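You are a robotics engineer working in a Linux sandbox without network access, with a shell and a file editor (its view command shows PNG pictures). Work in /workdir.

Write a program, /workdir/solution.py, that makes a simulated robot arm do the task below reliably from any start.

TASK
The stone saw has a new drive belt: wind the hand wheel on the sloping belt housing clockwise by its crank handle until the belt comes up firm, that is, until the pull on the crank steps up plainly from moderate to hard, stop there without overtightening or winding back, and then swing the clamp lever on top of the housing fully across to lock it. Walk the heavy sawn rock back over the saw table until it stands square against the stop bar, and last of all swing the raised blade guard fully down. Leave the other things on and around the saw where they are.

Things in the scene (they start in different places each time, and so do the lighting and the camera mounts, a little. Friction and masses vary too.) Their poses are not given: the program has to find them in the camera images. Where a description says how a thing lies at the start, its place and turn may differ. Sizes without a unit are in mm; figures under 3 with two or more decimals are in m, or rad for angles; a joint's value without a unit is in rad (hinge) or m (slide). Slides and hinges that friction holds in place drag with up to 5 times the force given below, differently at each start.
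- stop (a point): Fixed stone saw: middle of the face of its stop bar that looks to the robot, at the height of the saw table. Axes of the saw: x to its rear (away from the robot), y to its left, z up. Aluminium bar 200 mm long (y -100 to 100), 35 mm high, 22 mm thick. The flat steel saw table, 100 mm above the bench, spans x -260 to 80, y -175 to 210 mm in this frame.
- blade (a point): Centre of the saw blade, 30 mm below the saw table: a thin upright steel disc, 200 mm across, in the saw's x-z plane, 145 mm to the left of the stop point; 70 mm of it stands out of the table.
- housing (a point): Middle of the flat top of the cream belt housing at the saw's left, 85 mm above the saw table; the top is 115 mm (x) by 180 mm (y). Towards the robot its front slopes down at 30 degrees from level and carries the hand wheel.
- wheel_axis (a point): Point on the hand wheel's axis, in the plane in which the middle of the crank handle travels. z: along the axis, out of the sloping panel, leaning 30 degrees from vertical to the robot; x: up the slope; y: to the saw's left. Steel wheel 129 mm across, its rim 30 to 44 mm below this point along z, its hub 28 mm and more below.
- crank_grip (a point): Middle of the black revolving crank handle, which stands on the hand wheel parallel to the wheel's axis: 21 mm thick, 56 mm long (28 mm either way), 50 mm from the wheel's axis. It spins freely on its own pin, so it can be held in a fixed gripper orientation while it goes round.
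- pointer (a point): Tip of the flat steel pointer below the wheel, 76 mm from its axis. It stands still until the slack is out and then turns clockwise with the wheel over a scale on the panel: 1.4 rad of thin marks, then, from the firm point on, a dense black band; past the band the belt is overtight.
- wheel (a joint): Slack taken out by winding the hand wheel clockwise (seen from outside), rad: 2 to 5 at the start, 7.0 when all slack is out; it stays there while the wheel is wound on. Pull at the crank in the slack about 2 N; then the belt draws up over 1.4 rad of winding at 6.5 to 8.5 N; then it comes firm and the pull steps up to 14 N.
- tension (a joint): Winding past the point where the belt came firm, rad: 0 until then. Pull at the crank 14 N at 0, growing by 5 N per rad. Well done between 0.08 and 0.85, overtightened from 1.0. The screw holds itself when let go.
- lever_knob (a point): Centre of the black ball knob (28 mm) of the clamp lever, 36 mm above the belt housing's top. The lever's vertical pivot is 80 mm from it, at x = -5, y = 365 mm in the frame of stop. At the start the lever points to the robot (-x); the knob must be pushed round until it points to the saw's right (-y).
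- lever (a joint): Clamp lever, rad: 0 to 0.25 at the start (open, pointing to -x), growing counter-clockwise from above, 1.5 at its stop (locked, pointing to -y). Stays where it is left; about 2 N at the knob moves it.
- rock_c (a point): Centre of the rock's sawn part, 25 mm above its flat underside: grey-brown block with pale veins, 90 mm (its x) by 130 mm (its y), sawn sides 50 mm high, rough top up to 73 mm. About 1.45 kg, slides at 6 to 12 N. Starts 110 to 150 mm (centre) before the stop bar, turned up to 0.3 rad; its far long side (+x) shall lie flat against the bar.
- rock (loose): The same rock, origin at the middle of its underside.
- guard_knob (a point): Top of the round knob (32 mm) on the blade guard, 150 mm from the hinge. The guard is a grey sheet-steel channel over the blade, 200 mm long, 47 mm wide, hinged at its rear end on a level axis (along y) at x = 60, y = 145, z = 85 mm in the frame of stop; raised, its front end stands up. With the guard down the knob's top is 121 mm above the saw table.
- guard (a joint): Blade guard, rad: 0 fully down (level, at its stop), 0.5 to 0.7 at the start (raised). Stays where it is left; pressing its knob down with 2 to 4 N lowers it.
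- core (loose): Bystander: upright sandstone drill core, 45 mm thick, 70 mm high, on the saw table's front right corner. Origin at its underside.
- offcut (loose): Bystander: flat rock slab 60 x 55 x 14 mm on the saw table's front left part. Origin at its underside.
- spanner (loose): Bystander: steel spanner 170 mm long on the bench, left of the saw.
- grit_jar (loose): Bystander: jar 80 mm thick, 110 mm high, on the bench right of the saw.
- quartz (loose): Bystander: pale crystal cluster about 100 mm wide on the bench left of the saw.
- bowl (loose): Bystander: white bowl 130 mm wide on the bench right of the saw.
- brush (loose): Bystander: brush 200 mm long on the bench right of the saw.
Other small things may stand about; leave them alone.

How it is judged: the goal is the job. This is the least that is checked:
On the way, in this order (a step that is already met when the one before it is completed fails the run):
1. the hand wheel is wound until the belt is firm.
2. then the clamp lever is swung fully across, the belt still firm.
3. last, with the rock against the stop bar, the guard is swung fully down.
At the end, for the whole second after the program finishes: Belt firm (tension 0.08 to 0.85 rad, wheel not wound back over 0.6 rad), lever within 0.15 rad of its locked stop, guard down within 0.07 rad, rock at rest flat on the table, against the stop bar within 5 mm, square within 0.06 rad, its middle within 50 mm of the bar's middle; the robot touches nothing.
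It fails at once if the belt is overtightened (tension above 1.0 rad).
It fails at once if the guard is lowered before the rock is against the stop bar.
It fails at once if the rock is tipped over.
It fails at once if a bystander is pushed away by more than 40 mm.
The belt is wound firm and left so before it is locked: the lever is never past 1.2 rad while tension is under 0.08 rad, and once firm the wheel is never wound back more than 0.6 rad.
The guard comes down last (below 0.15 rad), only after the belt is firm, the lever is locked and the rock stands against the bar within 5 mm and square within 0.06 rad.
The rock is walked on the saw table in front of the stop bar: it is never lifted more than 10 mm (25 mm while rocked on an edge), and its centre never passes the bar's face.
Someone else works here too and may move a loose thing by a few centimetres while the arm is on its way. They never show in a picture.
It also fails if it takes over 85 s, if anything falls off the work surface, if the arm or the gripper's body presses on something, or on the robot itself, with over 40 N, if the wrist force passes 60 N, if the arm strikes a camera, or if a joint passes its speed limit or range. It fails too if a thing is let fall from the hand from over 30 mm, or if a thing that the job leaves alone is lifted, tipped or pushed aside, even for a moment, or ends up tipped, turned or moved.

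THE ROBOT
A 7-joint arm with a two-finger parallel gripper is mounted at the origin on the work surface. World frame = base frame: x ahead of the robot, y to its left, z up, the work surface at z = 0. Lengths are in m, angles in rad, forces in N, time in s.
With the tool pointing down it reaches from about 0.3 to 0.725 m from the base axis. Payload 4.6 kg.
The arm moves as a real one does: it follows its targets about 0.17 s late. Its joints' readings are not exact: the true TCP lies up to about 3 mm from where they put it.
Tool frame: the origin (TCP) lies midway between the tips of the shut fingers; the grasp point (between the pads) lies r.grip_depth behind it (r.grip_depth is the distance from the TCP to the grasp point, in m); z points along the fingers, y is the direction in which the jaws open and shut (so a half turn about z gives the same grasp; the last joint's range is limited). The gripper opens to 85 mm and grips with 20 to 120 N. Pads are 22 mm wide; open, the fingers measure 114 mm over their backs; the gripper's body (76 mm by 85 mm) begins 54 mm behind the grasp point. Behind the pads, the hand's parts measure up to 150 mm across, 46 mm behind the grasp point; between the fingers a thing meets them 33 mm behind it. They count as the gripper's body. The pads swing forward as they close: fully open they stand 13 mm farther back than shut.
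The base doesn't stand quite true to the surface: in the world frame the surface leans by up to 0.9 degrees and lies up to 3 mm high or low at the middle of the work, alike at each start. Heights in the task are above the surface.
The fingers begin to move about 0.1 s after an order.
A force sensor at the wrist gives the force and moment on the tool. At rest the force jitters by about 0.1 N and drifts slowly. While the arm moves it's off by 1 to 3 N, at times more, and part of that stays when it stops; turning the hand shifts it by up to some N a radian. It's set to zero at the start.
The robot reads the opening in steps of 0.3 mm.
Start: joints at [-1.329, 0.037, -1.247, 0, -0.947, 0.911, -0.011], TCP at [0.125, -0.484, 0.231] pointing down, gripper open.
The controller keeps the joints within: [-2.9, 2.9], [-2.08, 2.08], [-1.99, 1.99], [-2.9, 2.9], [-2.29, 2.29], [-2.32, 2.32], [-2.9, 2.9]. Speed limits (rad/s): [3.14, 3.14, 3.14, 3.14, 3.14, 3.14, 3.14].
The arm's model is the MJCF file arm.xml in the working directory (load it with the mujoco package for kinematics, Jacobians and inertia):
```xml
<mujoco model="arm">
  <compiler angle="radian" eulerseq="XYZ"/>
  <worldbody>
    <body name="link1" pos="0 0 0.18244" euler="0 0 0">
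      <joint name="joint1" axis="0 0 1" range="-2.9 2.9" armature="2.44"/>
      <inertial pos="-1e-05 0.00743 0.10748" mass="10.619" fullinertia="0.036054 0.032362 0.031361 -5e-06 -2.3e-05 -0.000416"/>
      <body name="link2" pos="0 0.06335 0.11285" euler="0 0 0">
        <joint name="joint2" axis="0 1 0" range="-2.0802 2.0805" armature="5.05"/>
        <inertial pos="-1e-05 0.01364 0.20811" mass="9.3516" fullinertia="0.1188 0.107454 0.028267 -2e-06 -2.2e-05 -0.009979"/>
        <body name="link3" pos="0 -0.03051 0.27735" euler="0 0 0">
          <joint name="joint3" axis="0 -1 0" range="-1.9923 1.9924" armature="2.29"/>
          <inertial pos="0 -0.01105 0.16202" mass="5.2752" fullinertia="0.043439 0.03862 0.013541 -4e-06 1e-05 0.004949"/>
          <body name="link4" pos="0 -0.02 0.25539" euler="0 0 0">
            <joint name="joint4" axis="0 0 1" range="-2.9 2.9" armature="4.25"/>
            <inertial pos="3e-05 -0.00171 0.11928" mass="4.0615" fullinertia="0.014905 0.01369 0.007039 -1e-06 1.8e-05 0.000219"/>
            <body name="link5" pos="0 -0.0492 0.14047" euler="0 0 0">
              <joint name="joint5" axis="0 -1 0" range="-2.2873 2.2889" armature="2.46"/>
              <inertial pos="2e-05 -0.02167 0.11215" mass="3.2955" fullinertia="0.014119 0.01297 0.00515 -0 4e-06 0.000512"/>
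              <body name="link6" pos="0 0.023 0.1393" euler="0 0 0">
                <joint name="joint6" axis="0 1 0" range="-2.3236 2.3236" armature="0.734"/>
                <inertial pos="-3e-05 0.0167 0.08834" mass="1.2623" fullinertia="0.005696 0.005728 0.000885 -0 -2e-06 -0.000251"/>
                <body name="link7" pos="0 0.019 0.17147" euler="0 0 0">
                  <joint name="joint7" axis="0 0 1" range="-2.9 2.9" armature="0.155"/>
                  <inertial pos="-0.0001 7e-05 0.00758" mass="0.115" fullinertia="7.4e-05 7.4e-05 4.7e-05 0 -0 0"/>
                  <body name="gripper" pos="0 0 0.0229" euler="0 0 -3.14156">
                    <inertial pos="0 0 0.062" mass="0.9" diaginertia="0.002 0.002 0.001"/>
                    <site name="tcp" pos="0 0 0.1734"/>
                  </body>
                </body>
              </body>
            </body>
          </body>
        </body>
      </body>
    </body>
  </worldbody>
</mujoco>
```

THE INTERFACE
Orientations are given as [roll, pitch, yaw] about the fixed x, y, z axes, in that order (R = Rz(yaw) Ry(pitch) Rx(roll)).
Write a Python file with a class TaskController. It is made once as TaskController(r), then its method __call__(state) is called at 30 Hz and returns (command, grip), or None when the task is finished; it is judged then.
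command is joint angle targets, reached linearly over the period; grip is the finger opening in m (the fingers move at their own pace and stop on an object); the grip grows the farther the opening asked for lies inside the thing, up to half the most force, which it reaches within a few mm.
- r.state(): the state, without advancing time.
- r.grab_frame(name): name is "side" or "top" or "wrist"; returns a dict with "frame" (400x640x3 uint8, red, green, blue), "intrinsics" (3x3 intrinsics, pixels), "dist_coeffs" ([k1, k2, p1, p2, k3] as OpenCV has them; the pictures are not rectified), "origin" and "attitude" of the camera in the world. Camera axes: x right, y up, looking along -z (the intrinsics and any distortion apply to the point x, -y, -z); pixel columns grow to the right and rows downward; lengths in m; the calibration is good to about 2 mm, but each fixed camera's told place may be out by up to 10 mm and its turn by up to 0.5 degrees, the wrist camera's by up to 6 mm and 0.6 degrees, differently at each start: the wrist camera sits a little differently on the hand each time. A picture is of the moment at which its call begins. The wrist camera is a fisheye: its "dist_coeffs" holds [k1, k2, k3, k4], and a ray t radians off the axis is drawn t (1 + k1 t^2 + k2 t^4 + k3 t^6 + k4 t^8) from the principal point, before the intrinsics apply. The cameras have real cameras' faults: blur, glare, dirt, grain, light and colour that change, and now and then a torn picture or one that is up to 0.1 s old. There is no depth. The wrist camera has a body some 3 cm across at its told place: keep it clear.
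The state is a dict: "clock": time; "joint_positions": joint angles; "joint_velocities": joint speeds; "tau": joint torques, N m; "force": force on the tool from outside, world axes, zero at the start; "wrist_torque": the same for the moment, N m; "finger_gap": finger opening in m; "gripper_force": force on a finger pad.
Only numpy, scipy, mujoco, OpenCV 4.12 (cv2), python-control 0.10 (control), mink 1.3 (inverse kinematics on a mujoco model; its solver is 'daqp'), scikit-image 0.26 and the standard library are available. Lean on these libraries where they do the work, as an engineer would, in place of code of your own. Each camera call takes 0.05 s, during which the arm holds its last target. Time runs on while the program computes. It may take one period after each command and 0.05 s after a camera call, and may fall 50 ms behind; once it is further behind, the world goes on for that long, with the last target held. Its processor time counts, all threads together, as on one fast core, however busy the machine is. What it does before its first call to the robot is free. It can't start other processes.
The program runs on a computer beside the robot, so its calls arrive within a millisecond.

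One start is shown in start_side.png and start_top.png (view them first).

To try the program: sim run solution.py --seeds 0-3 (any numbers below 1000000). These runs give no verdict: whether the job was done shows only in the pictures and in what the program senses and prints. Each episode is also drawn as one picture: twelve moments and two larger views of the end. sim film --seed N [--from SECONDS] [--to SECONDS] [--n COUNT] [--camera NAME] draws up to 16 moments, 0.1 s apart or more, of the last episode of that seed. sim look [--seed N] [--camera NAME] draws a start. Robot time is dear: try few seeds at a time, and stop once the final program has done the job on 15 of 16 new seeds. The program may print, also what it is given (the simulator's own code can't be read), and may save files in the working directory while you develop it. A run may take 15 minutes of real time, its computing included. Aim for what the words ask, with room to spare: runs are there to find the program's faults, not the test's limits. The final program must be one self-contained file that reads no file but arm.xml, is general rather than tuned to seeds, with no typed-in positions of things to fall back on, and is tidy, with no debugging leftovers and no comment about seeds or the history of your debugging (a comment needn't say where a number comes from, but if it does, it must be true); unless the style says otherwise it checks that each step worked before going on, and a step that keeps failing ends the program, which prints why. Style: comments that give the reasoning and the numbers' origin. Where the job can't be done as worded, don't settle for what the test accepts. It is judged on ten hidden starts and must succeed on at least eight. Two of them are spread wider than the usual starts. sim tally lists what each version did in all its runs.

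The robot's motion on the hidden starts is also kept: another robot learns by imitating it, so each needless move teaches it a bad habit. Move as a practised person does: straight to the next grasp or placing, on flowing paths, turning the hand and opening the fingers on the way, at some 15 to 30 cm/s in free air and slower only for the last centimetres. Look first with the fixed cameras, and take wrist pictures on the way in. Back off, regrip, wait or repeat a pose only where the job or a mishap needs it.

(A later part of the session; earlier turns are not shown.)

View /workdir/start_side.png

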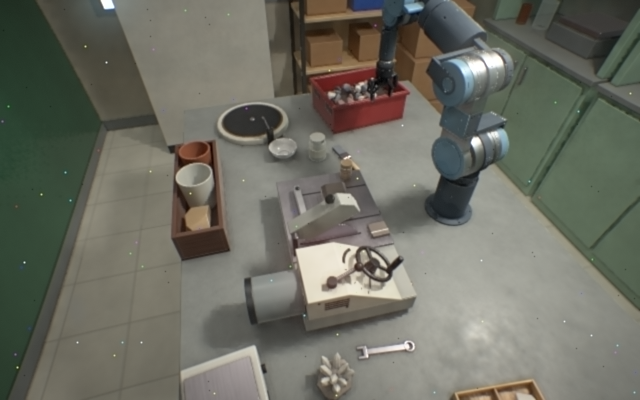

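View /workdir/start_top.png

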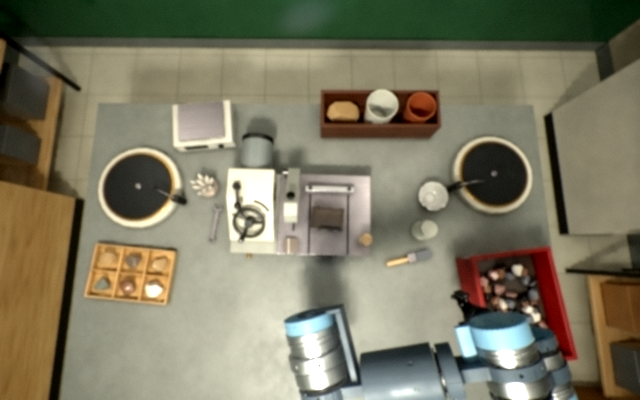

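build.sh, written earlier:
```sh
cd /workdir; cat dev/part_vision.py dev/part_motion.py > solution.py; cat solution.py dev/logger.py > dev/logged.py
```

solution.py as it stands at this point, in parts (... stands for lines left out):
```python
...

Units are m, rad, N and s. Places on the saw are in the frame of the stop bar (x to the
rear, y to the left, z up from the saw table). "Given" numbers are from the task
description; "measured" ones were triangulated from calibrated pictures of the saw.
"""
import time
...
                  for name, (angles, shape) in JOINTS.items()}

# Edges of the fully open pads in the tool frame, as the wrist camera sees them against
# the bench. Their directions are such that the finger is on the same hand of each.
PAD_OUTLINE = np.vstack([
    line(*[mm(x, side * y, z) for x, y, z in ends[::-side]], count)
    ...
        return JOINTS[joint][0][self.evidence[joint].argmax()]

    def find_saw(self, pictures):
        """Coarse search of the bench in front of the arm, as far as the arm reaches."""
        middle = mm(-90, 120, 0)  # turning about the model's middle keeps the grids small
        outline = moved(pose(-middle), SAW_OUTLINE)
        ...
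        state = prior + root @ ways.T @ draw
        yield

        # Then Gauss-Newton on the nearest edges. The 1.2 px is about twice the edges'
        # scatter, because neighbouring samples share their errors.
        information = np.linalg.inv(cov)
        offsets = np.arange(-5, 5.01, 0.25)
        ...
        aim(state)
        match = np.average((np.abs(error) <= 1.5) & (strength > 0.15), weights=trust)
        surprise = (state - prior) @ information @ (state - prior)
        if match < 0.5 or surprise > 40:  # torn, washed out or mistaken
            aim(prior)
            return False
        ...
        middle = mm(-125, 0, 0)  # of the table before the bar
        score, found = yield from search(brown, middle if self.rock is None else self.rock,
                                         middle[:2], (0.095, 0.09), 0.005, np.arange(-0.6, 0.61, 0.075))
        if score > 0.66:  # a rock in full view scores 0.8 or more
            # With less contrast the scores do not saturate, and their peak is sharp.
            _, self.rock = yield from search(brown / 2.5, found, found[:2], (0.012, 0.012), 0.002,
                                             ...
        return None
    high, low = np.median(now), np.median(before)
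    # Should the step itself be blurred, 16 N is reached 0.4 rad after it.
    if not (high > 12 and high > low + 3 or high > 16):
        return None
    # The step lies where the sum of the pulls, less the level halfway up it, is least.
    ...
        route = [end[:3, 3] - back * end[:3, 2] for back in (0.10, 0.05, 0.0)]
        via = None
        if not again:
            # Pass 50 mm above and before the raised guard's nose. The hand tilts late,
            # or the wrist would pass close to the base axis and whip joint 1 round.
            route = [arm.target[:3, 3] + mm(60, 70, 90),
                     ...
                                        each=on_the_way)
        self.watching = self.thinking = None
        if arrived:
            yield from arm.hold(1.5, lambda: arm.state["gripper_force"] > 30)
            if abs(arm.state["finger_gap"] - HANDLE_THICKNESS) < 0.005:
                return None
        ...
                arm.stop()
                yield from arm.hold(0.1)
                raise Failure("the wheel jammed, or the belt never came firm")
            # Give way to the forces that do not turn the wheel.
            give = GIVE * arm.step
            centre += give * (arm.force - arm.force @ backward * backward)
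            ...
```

```bash
cd /workdir; python - <<'E'
def sub(s,a,b):
    assert s.count(a)==1,(s.count(a),a); return s.replace(a,b)
s=open('dev/part_motion.py').read()
s=sub(s,'''            yield from arm.hold(1.5, lambda: arm.state["gripper_force"] > 30)''','''            yield from arm.hold(0.8, lambda: arm.state["gripper_force"] > 30)''')
s=sub(s,"""            # Pass 50 mm above and before the raised guard's nose. The hand tilts late,""","""            # Pass well above and before the raised guard's nose. The hand tilts late,""")
s=sub(s,"""            if not (high > 12""","""            if not (high > 12""") if False else s
s=sub(s,"if not (high > 12 and high > low + 3 or high > 16):","if high <= 16 and not (high > 12 and high > low + 3):")
s=sub(s,"""            # Give way to the forces that do not turn the wheel.""","""            # Let the circle give way to the forces that do not turn the wheel.""")
open('dev/part_motion.py','w').write(s)
s=open('dev/part_vision.py').read()
s=sub(s,'''description; "measured" ones were triangulated from calibrated pictures of the saw.''','''description; "measured" ones were triangulated or read off in the cameras' pictures.''')
s=sub(s,'''# the bench. Their directions are such that the finger is on the same hand of each.''','''# the bench: the given pad size, with the tips' rounding measured. Their directions are
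# such that the dark finger is on the same side of each.''')
s=sub(s,'''        # Then Gauss-Newton on the nearest edges. The 1.2 px is about twice the edges'
        # scatter, because neighbouring samples share their errors.''','''        # Then Gauss-Newton on the nearest edges. Each is trusted to 1.2 px only, because
        # neighbouring samples share their errors.''')
s=sub(s,'''        if match < 0.5 or surprise > 40:  # torn, washed out or mistaken''','''        if match < 0.5 or surprise > 40:  # torn, washed out or mistaken (good ones match 0.7 to 1)''')
s=sub(s,"# a rock in full view scores 0.8 or more","# a rock in full view mostly scores 0.8 or more")
s=sub(s,'''    """Coarse search''','''    """Coarse search''') if False else s
open('dev/part_vision.py','w').write(s)
E
sh dev/build.sh; awk 'length>104' solution.py; wc -l solution.py; python -m pyflakes solution.py 2>&1 | head; sed -n 1,420p solution.py
```

```bash
cd /workdir; sed -n '420,$p' solution.py
```

```text
            out[:, slot] = out[:, 24:] = np.c_[-gain, np.cross(gain, place(picture.view, outline[:, :3]))]
            weight = trust * np.clip(strength / 0.4, 0, 1) ** 2 / (1 + (error / gate) ** 2) ** 2 / 1.2 ** 2
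1069 solution.py
"""Tension the stone saw's belt, lock it, set the rock against the stop, lower the guard.

Seeing: an edge model of the saw is found in the two fixed cameras and then refined,
together with the cameras' own placing errors, by wrist pictures taken on the way in.
Moving: rounded Cartesian paths in free air; each contact is ended by the wrist force.

Units are m, rad, N and s. Places on the saw are in the frame of the stop bar (x to the
rear, y to the left, z up from the saw table). "Given" numbers are from the task
description; "measured" ones were triangulated or read off in the cameras' pictures.
"""
import time
from collections import deque

import cv2
import mink
import mujoco
import numpy as np
from scipy.interpolate import BSpline
from scipy.ndimage import maximum_filter
from scipy.spatial.transform import Rotation

cv2.setNumThreads(1)  # all threads' time is counted, so extra ones gain nothing

MM = 1e-3
X, Y, Z = np.eye(3)


class Failure(Exception):
    """A step did not work and it is not safe or useful to go on."""


def mm(*values):
    return np.array(values, float) * MM


def turn(rotvec):
    return cv2.Rodrigues(np.asarray(rotvec, float))[0]


def pose(position=(0, 0, 0), rotation=np.eye(3)):
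    out = np.eye(4)
    out[:3, :3], out[:3, 3] = rotation, position
    return out


def nudge(six):
    """The pose for a small shift and rotation vector."""
    return pose(six[:3], turn(six[3:]))


def place(frame, points):
    return points @ frame[:3, :3].T + frame[:3, 3]


def unit(v):
    return v / np.maximum(np.linalg.norm(v, axis=-1, keepdims=True), 1e-12)


def wrap(angle):
    return (angle + np.pi) % (2 * np.pi) - np.pi


def spoke(angle):
    """Unit vector(s) in the x-y plane."""
    return np.stack([np.cos(angle), np.sin(angle), np.zeros_like(angle)], -1)


# ------------------------------------------------------------------------ the saw

TABLE_HEIGHT = 0.100                                    # given
WHEEL_LEAN = np.radians(30)                             # given
WHEEL = pose(mm(-164, 315, 99.4), turn(-WHEEL_LEAN * Y))  # wheel_axis; place measured
CRANK_RADIUS, HANDLE_THICKNESS = 0.050, 0.021           # given
LEVER_PIVOT = mm(-5, 365, 121)                          # given, at the knob's height
LEVER_LENGTH, LEVER_BALL, LEVER_LOCKED = 0.080, 0.014, 1.5  # given
GUARD_HINGE = mm(60, 145, 85)                           # given
GUARD_KNOB = mm(-150, 0, 36)                            # given: its top, from the hinge
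ROCK_HALF = mm(45, 65)                                  # given
ROCK_CORNERS = ROCK_HALF[0] * np.outer([1, 1, -1, -1], X) + ROCK_HALF[1] * np.outer([-1, 1, 1, -1], Y)
ROCK_SIDE = 0.050                                       # given: height of the sawn sides


def lever_knob(angle):
    return LEVER_PIVOT - LEVER_LENGTH * spoke(angle)


def guard_frame(angle):
    return pose(GUARD_HINGE, turn(angle * Y))


# An outline is an array with a row per sample: point (3), direction of the edge there
# (3) and a radius. Radius 0 is a plain edge. Otherwise it is the centre line of a dark
# rod, found from both its flanks, so that blur and overexposure do not shift it.

def line(start, end, count, radius=0.0):
    along = (np.arange(count)[:, None] + 0.5) / count
    return np.c_[start + along * (end - start), np.tile(unit(end - start), (count, 1)),
                 np.full(count, radius)]


def arc(centre, size, first, last, count, radius):
    angles = first + (last - first) * (np.arange(count) + 0.5) / count
    return np.c_[centre + size * spoke(angles), spoke(angles + np.pi / 2),
                 np.full(count, radius)]


def ball(centre, radius):
    """A dark blob is a dark rod whichever way it is crossed."""
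    return arc(centre, 0.0, 0.0, np.pi, 6, radius)


def moved(frame, outline):
    return np.c_[place(frame, outline[:, :3]), outline[:, 3:6] @ frame[:3, :3].T, outline[:, 6]]


SAW_OUTLINE = np.vstack([
    moved(WHEEL, arc(mm(0, 0, -37), 0.0575, 0, 2 * np.pi, 36, 0.007)),    # wheel rim, given
    moved(WHEEL, arc(mm(0, 0, -70), 0.082, -1.08, -0.21, 6, 0.002)),      # black band, measured
    ball(mm(-5, 365, 104), 0.015),                                        # lever boss, measured
    *[ball(mm(11, y, 37), 0.007) for y in (-80, 80)],                     # bar bolts, measured
    *[line(mm(-255, y, 0), mm(-20, y, 0), 12, 0.003) for y in (-80, 80)],  # slots, measured
    *[line(mm(x, -70, 35), mm(x, 70, 35), 5) for x in (0, 22)],           # bar top, given
    line(mm(80, -175, 0), mm(80, 100, 0), 8),                             # table, given
    line(mm(-260, -175, 0), mm(80, -175, 0), 8),
    line(mm(-260, -175, 0), mm(-260, 110, 0), 8),
    line(mm(67.5, 225, 85), mm(67.5, 405, 85), 8),                        # housing, measured
    *[line(mm(67.5, y, 85), mm(-47.5, y, 85), 5) for y in (225, 405)],
    *[line(mm(-47.5, y, 85), mm(-215, y, -11.7), 7) for y in (225, 405)],
])

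# The parts that move, each as a function of its joint angle, with the angles to try.
# The crank's angle is anticlockwise from the wheel's x axis; it stands on one of three spokes.
CRANK_OUTLINE = np.vstack([
    line(mm(50, 0, -24), mm(50, 0, 26), 9, HANDLE_THICKNESS / 2),
    ball(mm(50, 0, 18), HANDLE_THICKNESS / 2),
    *[line(0.022 * spoke(a) - 0.037 * Z, 0.048 * spoke(a) - 0.037 * Z, 3, 0.004)
      for a in np.radians([0, 120, 240])]])
JOINTS = {
    "crank": (np.radians(np.arange(-180, 180, 2.0)),
              lambda a: moved(WHEEL @ pose(rotation=turn(a * Z)), CRANK_OUTLINE)),
    "lever": (np.arange(-0.1, 1.65, 0.02), lambda a: ball(lever_knob(a), LEVER_BALL)),
    "guard": (np.arange(-0.06, 0.95, 0.015), lambda a: moved(guard_frame(a), np.vstack([
        ball(GUARD_KNOB - 0.006 * Z, 0.015),
        # Top and bottom edges of the channel, measured.
        *[line(mm(-40, y, z), mm(-170, y, z), 4) for y in (-23.5, 23.5) for z in (12, -60)],
        line(mm(-172, -20, 12), mm(-172, 20, 12), 3)]))),
}
JOINT_OUTLINES = {name: np.array([shape(a) for a in angles])
                  for name, (angles, shape) in JOINTS.items()}

# Edges of the fully open pads in the tool frame, as the wrist camera sees them against
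# the bench: the given pad size, with the tips' rounding measured. Their directions are
# such that the dark finger is on the same side of each.
PAD_OUTLINE = np.vstack([
    line(*[mm(x, side * y, z) for x, y, z in ends[::-side]], count)
    for side in (1, -1)
    for ends, count in (([(8.5, 48.5, -14.5), (8.5, 43.5, -14.5)], 3),
                        ([(6, 42.7, -13.5), (-7, 42.7, -13.5)], 5),
                        ([(-11, 42.7, -19), (-11, 42.7, -42)], 5))])


def hidden(points, eye, frame, low, high):
    """Which points a box (corners low and high in frame) hides from the eye."""
    inverse = np.linalg.inv(frame)
    points = place(inverse, points)
    ray = place(inverse, eye) - points + 1e-9
    near, far = (low - points) / ray, (high - points) / ray
    return np.maximum(np.minimum(near, far).max(1), 0) < np.maximum(near, far).min(1)


# ------------------------------------------------------------------------- seeing

class Picture:
    """One camera picture. `view` takes model points to OpenCV's camera axes."""

    def __init__(self, name, shot, twist=np.zeros(6)):
        self.name, self.twist = name, twist
        self.matrix, self.distortion = shot["intrinsics"], shot["dist_coeffs"]
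        self.told = pose(shot["origin"], Rotation.from_euler("xyz", shot["attitude"]).as_matrix()
                         @ np.diag([1.0, -1.0, -1.0]))
        self.view = np.linalg.inv(self.told)
        self.rgb = shot["frame"]
        grey = cv2.cvtColor(self.rgb, cv2.COLOR_RGB2GRAY).astype(np.float32)
        self.grey = cv2.GaussianBlur(grey, (0, 0), 0.8)
        self.slope = cv2.merge([cv2.Sobel(self.grey, -1, 1, 0, scale=1 / 8),
                                cv2.Sobel(self.grey, -1, 0, 1, scale=1 / 8)])
        # Edges are judged against those around them, which evens out glare and gloom.
        self.contrast = np.sqrt(cv2.blur(self.slope[..., 0] ** 2 + self.slope[..., 1] ** 2,
                                         (41, 41)) + 0.1)

    @property
    def eye(self):
        return np.linalg.inv(self.view)[:3, 3]

    def project(self, seen):
        """Pixels of camera-frame points (cv2's versions also build Jacobians: too slow)."""
        k = self.distortion
        if self.name == "wrist":
            off = np.hypot(seen[..., 0], seen[..., 1]) + 1e-9
            t = np.arctan2(off, seen[..., 2])
            scale = t * np.polyval([*k[::-1], 1], t * t) / off
        else:
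            r2 = (seen[..., 0] ** 2 + seen[..., 1] ** 2) / seen[..., 2] ** 2
            scale = np.polyval([k[4], k[1], k[0], 1], r2) / seen[..., 2]
        return seen[..., :2] * scale[..., None] * np.diag(self.matrix)[:2] + self.matrix[:2, 2]

    def pixels(self, points):
        return self.project(place(self.view, points))

    def shows(self, points):
        return self.inside(self.pixels(points))

    def inside(self, pixels):
        """Which pixels are within the picture and not on the hand."""
        u, v = pixels[..., 0], pixels[..., 1]
        good = (u > 8) & (u < 631) & (v > 8) & (v < 391)
        if self.name == "wrist":  # the hand fills a wedge below row 235, measured
            good &= (v < 235) | (np.abs(u - 290) > v - 135)
        return good

    @staticmethod
    def sample(image, pixels):
        return cv2.remap(image, pixels.astype(np.float32), None, cv2.INTER_LINEAR,
                         borderMode=cv2.BORDER_REPLICATE)

    def across(self, outline):
        """Per sample: its pixel, the unit normal there, and pixels of offset along that
        normal per metre that the point moves in the camera frame."""
        seen = place(self.view, outline[:, :3])
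        pixel = self.project(seen)
        jacobian = (self.project(seen[:, None] + 1e-5 * np.eye(3)) - pixel[:, None]) / 1e-5
        along = unit(np.einsum("ni,nij->nj", outline[:, 3:6] @ self.view[:3, :3].T, jacobian))
        normal = along[:, ::-1] * [1, -1]
        return pixel, normal, np.einsum("nij,nj->ni", jacobian, normal)

    def response(self, outline, offsets, signed=False):
        """How well (0 to 1) the picture bears each sample out at each pixel offset."""
        pixel, normal, gain = self.across(outline)

        def rise(rows, shift):
            at = pixel[rows, None] + (offsets + shift)[..., None] * normal[rows, None]
            slope = self.sample(self.slope, at)
            ahead = np.einsum("nkj,nj->nk", slope, normal[rows])
            askew = np.einsum("nkj,nj->nk", slope, normal[rows, ::-1] * [1, -1])
            return np.sign(ahead) * np.maximum(np.abs(ahead) - 0.5 * np.abs(askew), 0)

        strength = np.zeros((len(outline), len(offsets)))
        rod = outline[:, 6] > 0
        if not rod.all():
            step = rise(~rod, 0.0)
            strength[~rod] = np.maximum(step, 0) if signed else np.abs(step)
        if rod.any():
            half = (outline[rod, 6] * np.linalg.norm(gain[rod], axis=1))[:, None]
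            for share in (0.8, 1.0):  # overexposure makes dark things look thinner
                width = np.maximum(share * half, 1.4)
                flanks = np.maximum(rise(rod, width), 0) * np.maximum(-rise(rod, -width), 0)
                strength[rod] = np.maximum(strength[rod], np.sqrt(flanks))
        return strength / (strength + self.sample(self.contrast, pixel[:, None]))

    def vote(self, image, outline, centre, reach, step, yaws, signed=False):
        """Score a level model at every yaw and every place on a grid around centre.

        The image is unwarped onto each height at which the model has samples, so that
        trying all places is only adding shifted copies. A contrast of 1 in the image is
        full support; if signed, plain edges must be brighter on their left.
        Returns the scores, 1 at best, and their axes.
        """
        margin = int(np.linalg.norm(outline[:, :2], axis=1).max() / step) + 6
        count = np.round(np.asarray(reach) / step).astype(int)
        xs, ys = (c + step * np.arange(-n - margin, n + margin + 1) for c, n in zip(centre, count))
        heights = np.round(outline[:, 2], 2)
        layers = {}
        for height in np.unique(heights):
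            # The warp is smooth, so every fourth point of it is worked out, the rest filled in.
            grid = np.stack(np.meshgrid(xs[0] + 4 * step * np.arange(len(xs) // 4 + 2),
                                        ys[0] + 4 * step * np.arange(len(ys) // 4 + 2),
                                        [height], indexing="ij"), -1)[:, :, 0]
            warp = cv2.warpAffine(self.pixels(grid).astype(np.float32), np.eye(2, 3) * 4,
                                  (len(ys), len(xs)))
            layers[height] = np.where(self.inside(warp), self.sample(image, warp), np.nan)
        yield
        rows, columns = 2 * count + 1
        scores = np.zeros((len(yaws), rows, columns), np.float32)
        for score, yaw in zip(scores, yaws):
            turned = moved(pose(rotation=turn(yaw * Z)), outline)
            middle = turned[:, :2] / step + margin
            flank = unit(turned[:, [4, 3]] * [1, -1]) * (1 + turned[:, 6:] / step)
            spots = np.round([middle - flank, middle, middle + flank]).astype(int).swapaxes(0, 1)
            for spot, height, radius in zip(spots.tolist(), heights, outline[:, 6]):
                left, mid, right = (layers[height][i:i + rows, j:j + columns] for i, j in spot)
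                if radius:
                    support = np.minimum(left, right) - mid
                else:
                    support = left - right if signed else 0.6 * np.minimum(np.abs(left - right), 1)
                # What the picture cannot show counts a little for the model, not against it.
                score += np.where(np.isnan(support), 0.2, np.clip(support, -0.3, 1))
            yield
        return scores / len(outline), (yaws, xs[margin:-margin], ys[margin:-margin])


def best(scores, axes):
    """The top score and the axis values at which it lies."""
    index = np.unravel_index(scores.argmax(), scores.shape)
    return scores[index], [axis[i] for axis, i in zip(axes, index)]


class Scene:
    """What is known of the saw and the rock.

    An iterated Kalman filter holds small corrections to the saw's pose and to each
    camera's told pose. Methods that take long are generators, which yield between
    slices of work so that the arm can be kept moving meanwhile.
    """

    SLOTS = {"side": slice(6, 12), "top": slice(12, 18), "wrist": slice(18, 24)}

    def __init__(self):
        self.base = np.eye(4)
        self.state = np.zeros(24)
        # Standard deviations: about half the stated limits for the cameras and the
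        # bench's height and lean; the coarse search's accuracy for the saw's x, y and yaw.
        self.cov = np.diag(np.r_[0.012, 0.012, 0.003, 0.007, 0.007, 0.03,
                                 np.tile(np.repeat([0.005, 0.0045], 3), 2),
                                 np.repeat([0.003, 0.0055], 3)] ** 2)
        self.random = np.random.default_rng(0)
        self.evidence = {name: np.zeros(len(angles)) for name, (angles, _) in JOINTS.items()}
        self.rock = None  # x, y and yaw on the saw table

    @property
    def saw(self):
        return self.base @ nudge(self.state[:6])

    def angle(self, joint):
        return JOINTS[joint][0][self.evidence[joint].argmax()]

    def find_saw(self, pictures):
        """Coarse search of the bench in front of the arm, as far as the arm reaches."""
        middle = mm(-90, 120, 0)  # turning about the model's middle keeps the grids small
        outline = moved(pose(-middle), SAW_OUTLINE)
        total = 0
        for picture in pictures:
            picture.view = np.linalg.inv(picture.told) @ pose(TABLE_HEIGHT * Z)
            image = picture.grey / (2 * picture.contrast.clip(1.0))
            scores, axes = finish(picture.vote(image, outline, (0.52, 0.0), (0.22, 0.28), 0.005,
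                                               np.arange(-0.55, 0.56, 0.05)))
            # The cameras' told poses may disagree by some 15 mm at the saw.
            total = total + scores + maximum_filter(scores, (1, 5, 5))
        _, (yaw, x, y) = best(total, axes)
        self.base = pose((x, y, TABLE_HEIGHT), turn(yaw * Z)) @ pose(-middle)

    def visible(self, picture, points):
        """Which points of the saw the picture can show; the hiding boxes lie just inside
        the housing, the guard and the rock."""
        boxes = [(np.eye(4), mm(-44, 228, -20), mm(64, 402, 82)),
                 (WHEEL, mm(-90, -87, -160), mm(90, 87, -74))]
        if self.evidence["guard"].any():
            boxes.append((guard_frame(self.angle("guard")), mm(-203, -25, -62), mm(10, 25, 14)))
        if self.rock is not None:
            boxes.append((pose((*self.rock[:2], 0), turn(self.rock[2] * Z)),
                          np.r_[-ROCK_HALF, 0], np.r_[ROCK_HALF, 0.06]))
        eye = picture.eye
        return picture.shows(points) & ~np.any([hidden(points, eye, *b) for b in boxes], axis=0)

    def see_saw(self, picture):
        """Refine the saw's pose; returns whether the picture matched the model."""
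        if picture.name == "wrist":  # the joints' reading errors change as the arm moves
            self.cov[:3, :3] += np.eye(3) * 0.0006 ** 2
        return (yield from self.fit(picture, SAW_OUTLINE, None))

    def see_pads(self, picture, tool):
        """Learn how the wrist camera sits on the hand from where it sees the open pads."""
        return (yield from self.fit(picture, PAD_OUTLINE, tool))

    def fit(self, picture, outline, tool):
        """One filter update from an outline on the saw, or on the hand if its pose is given."""
        slot, on_saw = self.SLOTS[picture.name], tool is None
        # Six more unknowns belong to this picture alone: a little shake, and how far
        # back along the camera's path it was taken (it may be up to 0.1 s old).
        prior = np.r_[self.state, np.zeros(6)]
        cov = np.zeros((30, 30))
        cov[:24, :24] = self.cov
        cov[24:, 24:] = (np.diag(np.repeat([0.0004, 0.001], 3) ** 2)
                         + 0.04 ** 2 * np.outer(picture.twist, picture.twist))

        def aim(state):
            camera = picture.told @ nudge(state[slot]) @ nudge(state[24:])
            picture.view = np.linalg.inv(camera) @ (self.base @ nudge(state[:6]) if on_saw else tool)

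        def sensitivity():
            gain = picture.across(outline)[2]
            out = np.zeros((len(outline), 30))
            if on_saw:
                out[:, :3] = gain @ picture.view[:3, :3]
                out[:, 3:6] = np.cross(outline[:, :3], out[:, :3])
            out[:, slot] = out[:, 24:] = np.c_[-gain, np.cross(gain, place(picture.view, outline[:, :3]))]
            return out

        aim(prior)
        if on_saw:
            outline = outline[self.visible(picture, outline[:, :3])]
        if len(outline) < 20:
            return False
        rows = np.arange(len(outline))
        trust = np.where(outline[:, 6] > 0, 1.0, 0.5)  # plain edges shift with the exposure

        # First get onto the right edges: draw states from the prior, keep the best, narrow.
        span = 30 if picture.name == "wrist" else 12
        profile = picture.response(outline, np.arange(-span, span + 1.0), not on_saw) * trust[:, None]
        yield
        root = np.linalg.cholesky(cov)
        shifts = sensitivity() @ root
        _, size, ways = np.linalg.svd(shifts, full_matrices=False)
        ways = ways[:6]  # a picture only tells the six freedoms between camera and model
        shifts = shifts @ ways.T
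        draw = np.zeros(6)
        for blur in (3.0, 2.0, 1.2, 0.7):
            smooth = cv2.GaussianBlur(profile, (int(4 * blur) | 1, 1), blur)
            spread = np.minimum(1.3, (4 if blur == 3.0 else 0.8) * blur * len(rows) ** 0.5 / size[:6])
            draws = draw + np.r_[np.zeros((1, 6)), self.random.normal(size=(600, 6)) * spread]
            index = np.clip(np.rint(draws @ shifts.T).astype(int) + span, 0, 2 * span)
```

```text
            index = np.clip(np.rint(draws @ shifts.T).astype(int) + span, 0, 2 * span)
            score = smooth[rows, index].sum(1) - 0.002 * len(rows) * (draws ** 2).sum(1)
            draw = draws[np.argsort(score)[-6:]].mean(0)
        state = prior + root @ ways.T @ draw
        yield

        # Then Gauss-Newton on the nearest edges. Each is trusted to 1.2 px only, because
        # neighbouring samples share their errors.
        information = np.linalg.inv(cov)
        offsets = np.arange(-5, 5.01, 0.25)
        for gate in (3.0, 2.0, 1.5):
            aim(state)
            profile = picture.response(outline, offsets, not on_saw)
            peak = (profile * np.exp(-0.5 * (offsets / (2 * gate)) ** 2)).argmax(1)
            error, strength = offsets[peak], profile[rows, peak]
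            weight = trust * np.clip(strength / 0.4, 0, 1) ** 2 / (1 + (error / gate) ** 2) ** 2 / 1.2 ** 2
            jacobian = sensitivity()
            total = information + jacobian.T @ (weight[:, None] * jacobian)
            state = state + np.linalg.solve(total, jacobian.T @ (weight * error)
                                            - information @ (state - prior))
            yield
        aim(state)
        match = np.average((np.abs(error) <= 1.5) & (strength > 0.15), weights=trust)
        surprise = (state - prior) @ information @ (state - prior)
        if match < 0.5 or surprise > 40:  # torn, washed out or mistaken (good ones match 0.7 to 1)
            aim(prior)
            return False
        self.state, self.cov = state[:24], np.linalg.inv(total)[:24, :24]
        return True

    def see_joint(self, picture, joint):
        """Add a fitted picture's support for each angle of a moving part."""
        outlines = JOINT_OUTLINES[joint]
        flat = outlines.reshape(-1, 7)
        support = picture.response(flat, np.zeros(1))[:, 0] * picture.shows(flat[:, :3])
        self.evidence[joint] += support.reshape(outlines.shape[:2]).mean(1)

    def see_rock(self, picture):
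        """Look for the rock anywhere before the bar in a fitted picture."""
        # The rock is browner than the steel, and mostly darker. How much so depends on the
        # exposure, so that is scaled by how much it varies over the table.
        colour = cv2.log(cv2.GaussianBlur(picture.rgb.astype(np.float32), (0, 0), 1.2) + 8)
        brown = cv2.transform(colour, np.array([[1.0, -0.15, -1.0]]))
        table = np.mgrid[-0.24:-0.01:16j, -0.11:0.11:16j, 0.02:0.02:1j].reshape(3, -1).T
        table = table[picture.shows(table)]
        if len(table) < 60:
            return
        spread = np.ptp(np.percentile(picture.sample(brown, picture.pixels(table)[None]), [35, 85]))
        brown /= 0.01 + 0.4 * spread
        yield

        def search(image, guess, *grid):
            # Of a side that faces the camera the foot makes the outline, else the top.
            eye = (picture.eye - (*guess[:2], 0)) @ turn(guess[2] * Z)
            edges = []
            for start, end in zip(ROCK_CORNERS, np.roll(ROCK_CORNERS, -1, 0)):
                lift = Z * (0 if np.cross(end - start, eye - start)[2] < 0 else ROCK_SIDE)
                edges.append(line(start + lift, end + lift, 6))
            votes = yield from picture.vote(image, np.vstack(edges), *grid, signed=True)
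            score, (yaw, x, y) = best(*votes)
            return score, np.array([x, y, yaw])

        middle = mm(-125, 0, 0)  # of the table before the bar
        score, found = yield from search(brown, middle if self.rock is None else self.rock,
                                         middle[:2], (0.095, 0.09), 0.005, np.arange(-0.6, 0.61, 0.075))
        if score > 0.66:  # a rock in full view mostly scores 0.8 or more
            # With less contrast the scores do not saturate, and their peak is sharp.
            _, self.rock = yield from search(brown / 2.5, found, found[:2], (0.012, 0.012), 0.002,
                                             found[2] + np.arange(-0.105, 0.11, 0.015))


def finish(work):
    """Run a sliced computation through at once and return its result."""
    while True:
        try:
            next(work)
        except StopIteration as stop:
            return stop.value


# ------------------------------------------------------------------------- moving

PERIOD = 1 / 30
PICTURE_TIME = 0.05   # given: the arm holds its target this long for each picture
FREE_SPEED = 0.27     # in free air
WORK_SPEED = 0.12     # while pushing something, and for the last centimetres before it
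CREEP_SPEED = 0.012   # onto a hard stop: the arm's 0.17 s lag then overruns by 2 mm
ACCELERATION = 0.7
BUMP_FORCE = 15.0     # well above the sensor's 1 to 3 N of error in motion
WORK_FORCE = 35.0     # above the worst drag (guard, 5 x 4 N), well below the wrist's 60 N
GIVE = 0.0002         # m/s per N: with some 5 N/mm in the arm, slow enough for its lag
JOINT_SPEED = 2.4     # of the 3.14 rad/s allowed


def hand(tilt, yaw=0.0, spin=0.0):
    """Tool axes in the saw's frame: fingers down and leaning `tilt` away from the robot,
    jaws across, the wrist camera on the far side, where it is highest. Yaw turns all of
    that about the vertical; spin turns the hand about its fingers, in the same sense."""
    return turn(yaw * Z) @ turn(-tilt * Y) @ turn(spin * Z) @ np.diag([1.0, -1.0, -1.0])


def ease(share):
    share = np.clip(share, 0, 1)
    return share * share * (3 - 2 * share)


def rotation_between(first, second):
    return Rotation.from_matrix(second[:3, :3] @ first[:3, :3].T).as_rotvec()


class Arm:
    """Cartesian motion. The methods that move are generators of (joint targets, grip)."""

    def __init__(self, state):
        self.model = mujoco.MjModel.from_xml_path("arm.xml")
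        self.data = mujoco.MjData(self.model)
        self.solver = mink.Configuration(self.model)
        self.reach = mink.FrameTask("tcp", "site", position_cost=10.0, orientation_cost=3.0)
        # The spare freedom shares the elbow's bend between joints 3 and 5.
        self.posture = mink.PostureTask(self.model, 0.02 * np.array([0, 0, 1, 1, 1, 0, 0]), gain=0.02)
        self.posture.set_target(np.array([0, 0, -1.0, 0, -1.0, 0, 0]))
        self.limits = [mink.ConfigurationLimit(self.model, min_distance_from_limits=0.05)]
        self.history = deque(maxlen=4)  # (time, tool pose) over the last 0.1 s
        self.grip, self.bias, self.step = 0.085, np.zeros(3), PERIOD
        self.sense(state)
        self.stop()

    def sense(self, state):
        self.state, self.clock = state, state["clock"]
        self.data.qpos[:] = state["joint_positions"]
        mujoco.mj_kinematics(self.model, self.data)
        self.tool = pose(self.data.site("tcp").xpos, self.data.site("tcp").xmat.reshape(3, 3))
        self.history.append((self.clock, self.tool))

    @property
    def force(self):
        return self.state["force"] - self.bias

    def twist(self, camera):
        """Velocity of a camera on the hand, in its own axes."""
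        then, tool = self.history[0]
        back = np.linalg.inv(camera) @ tool @ np.linalg.inv(self.tool) @ camera
        return -np.r_[back[:3, 3], rotation_between(np.eye(3), back)] / max(self.clock - then, PERIOD)

    def command(self, position, rotation):
        self.target = pose(position, rotation)
        self.reach.set_target(mink.SE3.from_matrix(self.target))
        before = self.solver.q.copy()
        for _ in range(3):
            self.solver.integrate_inplace(mink.solve_ik(
                self.solver, [self.reach, self.posture], 1.0, "daqp", 1e-4, limits=self.limits), 1.0)
        change = self.solver.q - before
        excess = max(1.0, np.abs(change).max() / (JOINT_SPEED * self.step))
        self.solver.update(before + change / excess)
        if np.linalg.norm(self.reach.compute_error(self.solver)[:3]) > 0.02:
            raise Failure("the arm cannot reach where it has to go")
        return self.solver.q.copy(), self.grip

    def stop(self):
        """Drop the lead that the target has over the arm, and with it the push."""
        self.solver.update(self.state["joint_positions"])
        self.target, self.speed = self.tool.copy(), 0.0

    def hold(self, seconds, until=lambda: False):
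        self.speed, end = 0.0, self.clock + seconds
        while self.clock < end and not until():
            yield self.solver.q.copy(), self.grip

    def pace(self, allowed):
        """Bring the speed towards what is allowed; returns this period's length of path."""
        self.speed = np.clip(allowed, self.speed - 2 * ACCELERATION * self.step,
                             self.speed + ACCELERATION * self.step)
        return self.speed * self.step

    def travel(self, points, rotation, arrive=0.0, gently=0.0, turned_by=0.95, via=None,
               goal=None, each=None):
        """Move through free air on the spline that rounds off the corners of `points`.

        arrive: the speed at the end, for flowing into the next move.
        gently: the length of the last stretch, which is taken slowly.
        turned_by: the share of the way after which the hand has its new rotation.
        via: a rotation that the hand's turning bends towards on the way.
        goal: gives the latest pose for the path's end; the path bends over to it.
        each: is called every period with the length of path left.
        Returns False if the hand ran into something.
        """
        start = self.target
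        corners = np.vstack([start[:3, 3], points])
        degree = min(3, len(corners) - 1)
        knots = np.r_[np.zeros(degree), np.linspace(0, 1, len(corners) - degree + 1), np.ones(degree)]
        path = BSpline(knots, corners, degree)(np.linspace(0, 1, 200))
        legs = np.diff(path, axis=0)
        along = np.r_[0, np.cumsum(np.linalg.norm(legs, axis=1) + 1e-9)]
        whole = rotation_between(start, rotation)
        half = whole / 2 if via is None else rotation_between(start, via)

        # Slow down in time for bends and for the end, and leave the hand time to turn:
        # its tilt swings the wrist, 0.37 m behind the TCP, much farther than its spin does.
        bend = np.linalg.norm(np.diff(unit(legs), axis=0), axis=1) / np.diff(along)[1:]
        swing = np.linalg.norm(rotation[:3, 2] - start[:3, 2])
        top = min(FREE_SPEED, along[-1] * turned_by / max(3 * swing, 0.8 * np.linalg.norm(whole), 1e-6))
        cap = np.r_[top, np.sqrt(1.5 * ACCELERATION / (bend + 1e-6)).clip(0.03, top), arrive]
        cap = np.where(along[-1] - along < gently, np.minimum(cap, WORK_SPEED), cap)
        braking = 1.4 * ACCELERATION * along
        cap = np.minimum.accumulate((cap ** 2 + braking)[::-1])[::-1] - braking

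        done, shift = 0.0, np.zeros(6)
        load = np.linalg.norm(self.force)  # a push left over from the last contact
        while done < along[-1]:
            allowed = np.sqrt(max(np.interp(done, along, cap), 0.01 ** 2))
            if goal:
                latest = goal()
                pending = np.r_[latest[:3, 3] - path[-1], rotation_between(rotation, latest)] - shift
                size = np.linalg.norm(pending * [1, 1, 1, 0.1, 0.1, 0.1])
                shift += pending * self.step * min(6.0, 0.12 / (size + 1e-9))
                if size > 0.004:  # take a large correction in before the last stretch is begun
                    allowed = min(allowed, max(2.5 * (along[-1] - done - 0.04 - size), 0))
            done += self.pace(allowed)
            if done >= along[-1] and arrive:
                return True  # the next move carries on from here within this same period
            share = ease(done / along[-1] / turned_by)
            position = [np.interp(done, along, axis) for axis in path.T] + share * shift[:3]
            turned = turn(share * shift[3:]) @ turn(2 * share * (1 - share) * half + share ** 2 * whole)
            if each:
                each(along[-1] - done)
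            yield self.command(position, turned @ start[:3, :3])
            force = np.linalg.norm(self.force)
            if force > BUMP_FORCE + (load if done < 0.04 else 0):
                self.stop()
                return False
            if done > 0.06 and force < 5:  # nothing is touched: this is the sensor's error
                self.bias += 0.1 * self.force
        self.speed = 0.0
        return True

    def push(self, track, length, rise):
        """Push something along until it meets its hard stop, expected after `length`.

        track gives the tool's pose at each distance. The last 3 mm and up to 10 mm more are
        crept, until the force has grown by `rise` over the drag. Returns how far from the
        expected place the tool was stopped, along the push, or None if it met nothing.
        """
        end = track(length)[:3, 3]
        ahead = unit(track(length + 0.001)[:3, 3] - end)
        gap = self.target[:3, 3] - track(0.0)[:3, 3]  # where the approach handed over
        twist = rotation_between(track(0.0), self.target)
        done, given, drag = 0.0, np.zeros(3), deque(maxlen=15)
        while done < length + 0.010:
            left = max(length - 0.003 - done, 0)
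            done += self.pace(min(WORK_SPEED, CREEP_SPEED + 6 * left))
            tool, fade = track(done), 1 - ease(done / 0.025)
            # The pads stick rather than slide, so give way to forces across the track.
            way = unit(track(done + 0.001)[:3, 3] - tool[:3, 3])
            given += GIVE * self.step * (self.force - self.force @ way * way)
            yield self.command(tool[:3, 3] + fade * gap + given, turn(fade * twist) @ tool[:3, :3])
            drag.append(-self.force @ ahead)
            miss = (self.tool[:3, 3] - end) @ ahead
            met = miss > -0.006 and drag[-1] > np.median(drag) + rise
            if met or np.linalg.norm(self.force) > WORK_FORCE:
                self.stop()
                return miss
        self.speed = 0.0
        return None


# ------------------------------------------------------------------------ the job

PAST_FIRM = 0.45     # the middle of the well-done range, 0.08 to 0.85
MOST_WINDING = 7.6   # the given 5 rad of slack and 1.4 rad of drawing up, and some to spare
OPENING = 0.052      # 15 mm to spare beside the handle, 12 mm beside the lever's knob
GUARD_RUN_UP = 0.08  # rad: the press begins 12 mm above the knob
TRIES = 3


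def firm_point(wound, pull):
    """The winding at which the belt came firm, or None if it has not yet.

    The slack may drag with anything from 2 to 10 N, so the step at its end may be plain
    or missing, and counting steps is no use. Only the firm belt steps up to 14 N: look
    for a step of over 3 N (the least to expect is 4) to a level midway between 10 and 14.
    """
    wound, pull = np.array(wound), np.array(pull)
    behind = wound[-1] - wound
    now, before = pull[behind < 0.2], pull[(behind > 0.3) & (behind < 0.9)]
    if len(before) < 5:
        return None
    high, low = np.median(now), np.median(before)
    # Should the step itself be blurred, 16 N is reached 0.4 rad after it.
< truncated lines 289-342 >
...   yield from self.arm.hold(0.15)  # the arm's lag
        print(f"Done in {self.arm.clock:.1f} s.")

    def insist(self, step, complaint):
        """Run a step, which returns what went wrong or None, until it has worked."""
        for attempt in range(TRIES):
            trouble = yield from step(again=attempt > 0)
            if trouble is None:
                return
            print(f"At {self.arm.clock:.1f} s {trouble}.")
            yield from self.withdraw(0.09)
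        raise Failure(complaint)

    def withdraw(self, distance):
        """Draw the fingers straight back."""
        tool = self.arm.target
        yield from self.arm.travel([tool[:3, 3] - distance * tool[:3, 2]], tool[:3, :3])

    # Looking

    def fixed_picture(self, name):
        """The median of three frames, which drops a torn one and some of the grain."""
        shots = [self.robot.grab_frame(name) for _ in range(3)]
        a, b, c = (shot["frame"] for shot in shots)
        return Picture(name, dict(shots[0], frame=np.clip(c, np.minimum(a, b), np.maximum(a, b))))

    def wrist_picture(self):
        picture = Picture("wrist", self.robot.grab_frame("wrist"))
        picture.twist = self.arm.twist(picture.told)
        return picture

    def survey(self):
        scene = self.scene
        for _ in range(TRIES):  # without the pads, the camera's told place has to do
            if finish(scene.see_pads(self.wrist_picture(), self.arm.tool)):
                break
        for _ in range(TRIES):
            pictures = [self.fixed_picture(name) for name in ("top", "side")]
            scene.find_saw(pictures)
            matched = [picture for picture in pictures if finish(scene.see_saw(picture))]
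            if matched:
                break
        else:
            raise Failure("the saw was not found in the fixed cameras")
        for picture in matched:
            for joint in JOINTS:
                scene.see_joint(picture, joint)
        finish(scene.see_rock(pictures[0]))

    def look_again(self, joint):
        """After a mishap: forget a part's angle and read it afresh with the arm at rest."""
        yield from self.arm.hold(0.3)
        self.scene.evidence[joint][:] = 0
        for picture in (self.wrist_picture(), self.fixed_picture("side")):
            finish(self.scene.see_saw(picture))
            self.scene.see_joint(picture, joint)

    def watch_saw(self, picture):
        if (yield from self.scene.see_saw(picture)):
            for joint in JOINTS:
                yield
                self.scene.see_joint(picture, joint)
            if self.scene.rock is None:  # glare hid it from the top camera
                yield from self.scene.see_rock(picture)

    def watch_rock(self, picture):
        yield from self.scene.see_saw(picture)
        yield from self.scene.see_rock(picture)

    def on_saw(self, *points):
        return place(self.scene.saw, np.array(points))

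    def tip(self):
        """Where the TCP is, in the saw's frame."""
        return place(np.linalg.inv(self.scene.saw), self.arm.tool[:3, 3])

    def tilt_to_reach(self, point):
        """The least tilt, from 0.15 rad up, that keeps the elbow bent with the TCP there.

        From arm.xml: the wrist is 0.368 m behind the TCP, and at most 0.81 m from the
        shoulder, which is 0.295 m up. A margin of 50 mm is kept.
        """
        for tilt in np.arange(0.15, 0.46, 0.03):
            if np.linalg.norm(self.on_saw(point - 0.368 * hand(tilt)[:, 2]) - 0.295 * Z) < 0.76:
                break
        return tilt

    # The belt

    def take_crank(self, again):
        arm, scene = self.arm, self.scene

        def grasp():
            # Finger tips at the handle's middle: the pads hold its upper half and pass
            # over the lever's knob, whose top is 7 mm below that level.
            handle = place(WHEEL, CRANK_RADIUS * spoke(scene.angle("crank")) - 0.002 * Z)
            return scene.saw @ pose(handle, hand(WHEEL_LEAN))

        def on_the_way(left):
            self.watching = self.watch_saw if 0.025 < left < 0.5 else None
            if left < 0.4:  # the fingers need 0.3 s to shut, so they start just before arriving
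                arm.grip = OPENING if left > 0.003 else 0.0

        if again:
            yield from self.look_again("crank")
        end = grasp()
        route = [end[:3, 3] - back * end[:3, 2] for back in (0.10, 0.05, 0.0)]
        via = None
        if not again:
            # Pass well above and before the raised guard's nose. The hand tilts late,
            # or the wrist would pass close to the base axis and whip joint 1 round.
            route = [arm.target[:3, 3] + mm(60, 70, 90),
                     *self.on_saw(mm(-220, -80, 260), mm(-220, 200, 260)), *route]
            via = scene.saw[:3, :3] @ hand(-0.2, -0.3)
        arrived = yield from arm.travel(route, end[:3, :3], gently=0.05, via=via, goal=grasp,
                                        each=on_the_way)
        self.watching = self.thinking = None
        if arrived:
            yield from arm.hold(0.8, lambda: arm.state["gripper_force"] > 30)
            if abs(arm.state["finger_gap"] - HANDLE_THICKNESS) < 0.005:
                return None
        arm.grip = OPENING
        yield from arm.hold(0.4)
        return "the fingers missed the handle" if arrived else "the hand bumped on the way to the crank"

    def wind(self):
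        """Wind clockwise, feeling the pull, to PAST_FIRM beyond its step, and let go."""
        arm, scene = self.arm, self.scene
        axes, rotation = scene.saw[:3, :3] @ WHEEL[:3, :3], arm.target[:3, :3]
        first, radius = scene.angle("crank"), CRANK_RADIUS
        centre = arm.target[:3, 3] - radius * axes @ spoke(first)
        led, felt, rate = 0.0, 0.0, 0.0  # winding as commanded and as measured; its speed
        wound, pull, firm = [], [], None
        while firm is None or led < firm + PAST_FIRM:
            x, y, _ = (arm.tool[:3, 3] - centre) @ axes
            felt += wrap(first - np.arctan2(y, x) - felt)
            outward, backward = axes @ spoke(first - felt), axes @ spoke(first - felt + np.pi / 2)
            if felt > 0.1:
                wound.append(felt)
                pull.append(arm.force @ backward)
                firm = firm or firm_point(wound, pull)
            if arm.state["finger_gap"] < HANDLE_THICKNESS - 0.008:
                raise Failure("the crank slipped from the fingers")
            if felt > MOST_WINDING or np.linalg.norm(arm.force) > 45:
                arm.stop()
                yield from arm.hold(0.1)
                raise Failure("the wheel jammed, or the belt never came firm")
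            # Let the circle give way to the forces that do not turn the wheel.
            give = GIVE * arm.step
            centre += give * (arm.force - arm.force @ backward * backward)
            radius += give * 0.5 * arm.force @ outward
            # The belt cannot be firm before 3.4 rad. From there on 1.4 rad/s leaves room
            # to stop: the lag is then 0.24 rad and noticing the step takes 0.1 rad more.
            allowed = np.interp(led, [2.2, 3.0], [2.0, 1.4])
            if firm is not None:
                allowed = min(allowed, 0.3 + 7 * (firm + PAST_FIRM - led))
            rate = min(rate + 5.0 * arm.step, allowed)
            led += rate * arm.step
            yield arm.command(centre + radius * axes @ spoke(first - led), rotation)
        yield from arm.hold(0.1)
        arm.grip = OPENING
        yield from arm.hold(1.0, lambda: arm.state["finger_gap"] > HANDLE_THICKNESS + 0.003)

    # The lever

    def lock_lever(self, again):
        """Straddle the knob and push it round with the trailing pad. The hand turns with
        the lever: a pad that has to slide on the ball jams on it instead."""
        arm, scene = self.arm, self.scene
        play = OPENING / 2 - LEVER_BALL
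        tilt = self.tilt_to_reach(lever_knob(LEVER_LOCKED) + mm(12, 0, 50))

        def straddle(angle, offset):
            # The tips, some 5 mm behind the TCP at this opening, are 9 mm below the knob's
            # centre and as far above the wheel's rim.
            rotation = hand(tilt, spin=angle)
            return scene.saw @ pose(lever_knob(angle) + rotation @ [0, offset, 0.014], rotation)

        if again:
            yield from self.look_again("lever")
        first = scene.angle("lever")
        end, tool = straddle(first, 0.0), arm.target
        route = [tool[:3, 3] - (0.01 if again else 0.06) * tool[:3, 2],
                 *[end[:3, 3] - back * end[:3, 2] for back in (0.075, 0.03, 0.0)]]
        if not (yield from arm.travel(route, end[:3, :3], arrive=0.04, gently=0.03, turned_by=0.9)):
            return "the hand bumped on the way to the lever"

        def track(distance):  # first the play is taken up, then the lever turns
            return straddle(first + max(distance - play, 0) / LEVER_LENGTH, min(distance, play))

        miss = yield from arm.push(track, play + (LEVER_LOCKED - first) * LEVER_LENGTH, 6.0)
        if miss is None or miss < -0.007:  # 0.09 rad of the 0.15 allowed
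            return "the lever was not felt to reach its stop"
        return None

    # The rock

    def set_rock(self, again):
        """The rock is too wide to grasp. Two spread fingers push it low on its near side,
        with its centre of mass between them, so that it follows them and cannot tip."""
        arm, scene = self.arm, self.scene
        run_up = 0.012

        def aside():
            # The hand, 140 mm wide, clears the core and the guard if it keeps near the
            # table's middle. To that end it may take the rock up to 18 mm off centre.
            _, y, yaw = scene.rock
            behind = y - (ROCK_HALF[0] + run_up) * np.sin(yaw)
            return np.clip(np.clip(behind, -0.025, 0.025) - behind, -0.018, 0.018)

        def pusher(x, y, yaw, before):
            # Tilted 0.3 rad, which keeps the knuckles off the rock, the pads' leading
            # corners are 8 mm ahead of the TCP and 26 mm up: below the bar's top.
            tcp = [-(ROCK_HALF[0] + 0.008 + before), aside(), 0.018]
            return scene.saw @ pose((x, y, 0), turn(yaw * Z)) @ pose(tcp, hand(0.3))

        def on_the_way(left):  # look to the last, for someone may have moved the rock
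            self.watching = self.watch_rock if 0.04 < left < 0.3 else None

        if scene.rock is None:
            finish(self.watch_rock(self.fixed_picture("top")))
            if scene.rock is None:
                raise Failure("the rock was not seen in any camera")
        arm.grip = OPENING
        here, end = self.tip(), pusher(*scene.rock, run_up)
        ahead, up = scene.saw[:3, 0], scene.saw[:3, 2]
        # Coming down from in front keeps the rock in view beyond the fingers.
        route = [end[:3, 3] - back * ahead + height * up
                 for back, height in ((0.06, 0.17), (0.04, 0.06), (0.018, 0.0), (0.0, 0.0))]
        if here[1] > 0.1:  # up off the knob, then over the raised guard, 215 mm high at most
            route = [*self.on_saw(here + mm(-6, 0, 40), [here[0] - 0.025, here[1], 0.25],
                                  mm(-165, 150, 275)), *route]
        else:
            route = route[1:]
        arrived = yield from arm.travel(route, end[:3, :3], arrive=0.07, gently=0.05, turned_by=0.7,
                                        goal=lambda: pusher(*scene.rock, run_up), each=on_the_way)
        self.watching = self.thinking = None
        if not arrived:
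            self.watching = self.watch_rock
            return "the hand bumped on the way to the rock"

        x, y, yaw = scene.rock
        run = max(-ROCK_HALF[0] - x, 0.002)
        # Steer for the bar's middle, but no more obliquely than the pads' friction carries.
        drift = -np.clip(y, -0.3 * run, 0.3 * run)

        def track(distance):
            pushed = max(distance - run_up, 0)
            share = ease(pushed / run / 0.85)  # square before a corner can meet the bar
            return pusher(x + pushed, y + share * drift, yaw * (1 - share), max(run_up - distance, 0))

        miss = yield from arm.push(track, run_up + run, 7.0)
        if miss is None or abs(miss) > 0.005:
            self.watching = self.watch_rock
            return "the rock was not felt to meet the bar"

        # Lowering the guard too soon cannot be undone, so on the way up to it the wrist
        # camera checks what was felt. Its limits are the task's plus the camera's scatter.
        scene.rock = np.array([-ROCK_HALF[0], y + drift, 0.0])
        if not (yield from self.reach_guard(from_rock=True)):
            raise Failure("the hand bumped on the way to the guard")
        x, y, yaw = scene.rock
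        if x < -ROCK_HALF[0] - 0.007 or abs(yaw) > 0.08 or abs(y) > 0.05:
            return "the rock was seen not to stand square against the bar"
        return None

    # The guard

    def presser(self, angle):
        """The tool's pose with the shut fingers' tips on the guard's knob. Their rear
        corners touch, so the TCP is 5 mm on from the knob's middle."""
        rotation = hand(self.guard_tilt)
        knob = place(guard_frame(angle), GUARD_KNOB)
        return self.scene.saw @ pose(knob + rotation @ mm(5, 0, 0), rotation)

    def reach_guard(self, from_rock):
        arm = self.arm

        def on_the_way(_):
            height = self.tip()[2]
            self.watching = self.watch_rock if from_rock and 0.025 < height < 0.15 else None
            if height > 0.06:
                arm.grip = 0.0

        first = self.scene.angle("guard") + GUARD_RUN_UP
        knob = place(guard_frame(first), GUARD_KNOB)
        self.guard_tilt = self.tilt_to_reach(knob + mm(10, 0, 20))
        end = self.presser(first)
        route = [self.presser(first + 0.15)[:3, 3] + 0.025 * Z, end[:3, 3]]
        if from_rock:  # rise clear of the rock and of the guard's side before crossing over
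            here = self.tip()
            route = [*self.on_saw(here + mm(-18, 0, 15), [here[0] - 0.02, min(here[1], 0.015), 0.14],
                                  [knob[0] - 0.03, 0.04, knob[2] + 0.05]), *route]
        arrived = yield from arm.travel(route, end[:3, :3], arrive=0.08, each=on_the_way)
        self.watching = self.thinking = None
        return arrived

    def lower_guard(self, again):
        """Press the knob down along its arc."""
        if again:
            yield from self.look_again("guard")
            if not (yield from self.reach_guard(from_rock=False)):
                return "the hand bumped on the way to the guard"
        first, size = self.scene.angle("guard") + GUARD_RUN_UP, np.linalg.norm(GUARD_KNOB)
        miss = yield from self.arm.push(lambda distance: self.presser(first - distance / size),
                                        first * size, 6.0)
        if miss is None or miss < -0.006:  # 0.04 rad of the 0.07 allowed
            return "the guard was not felt to reach its stop"
        return None
```

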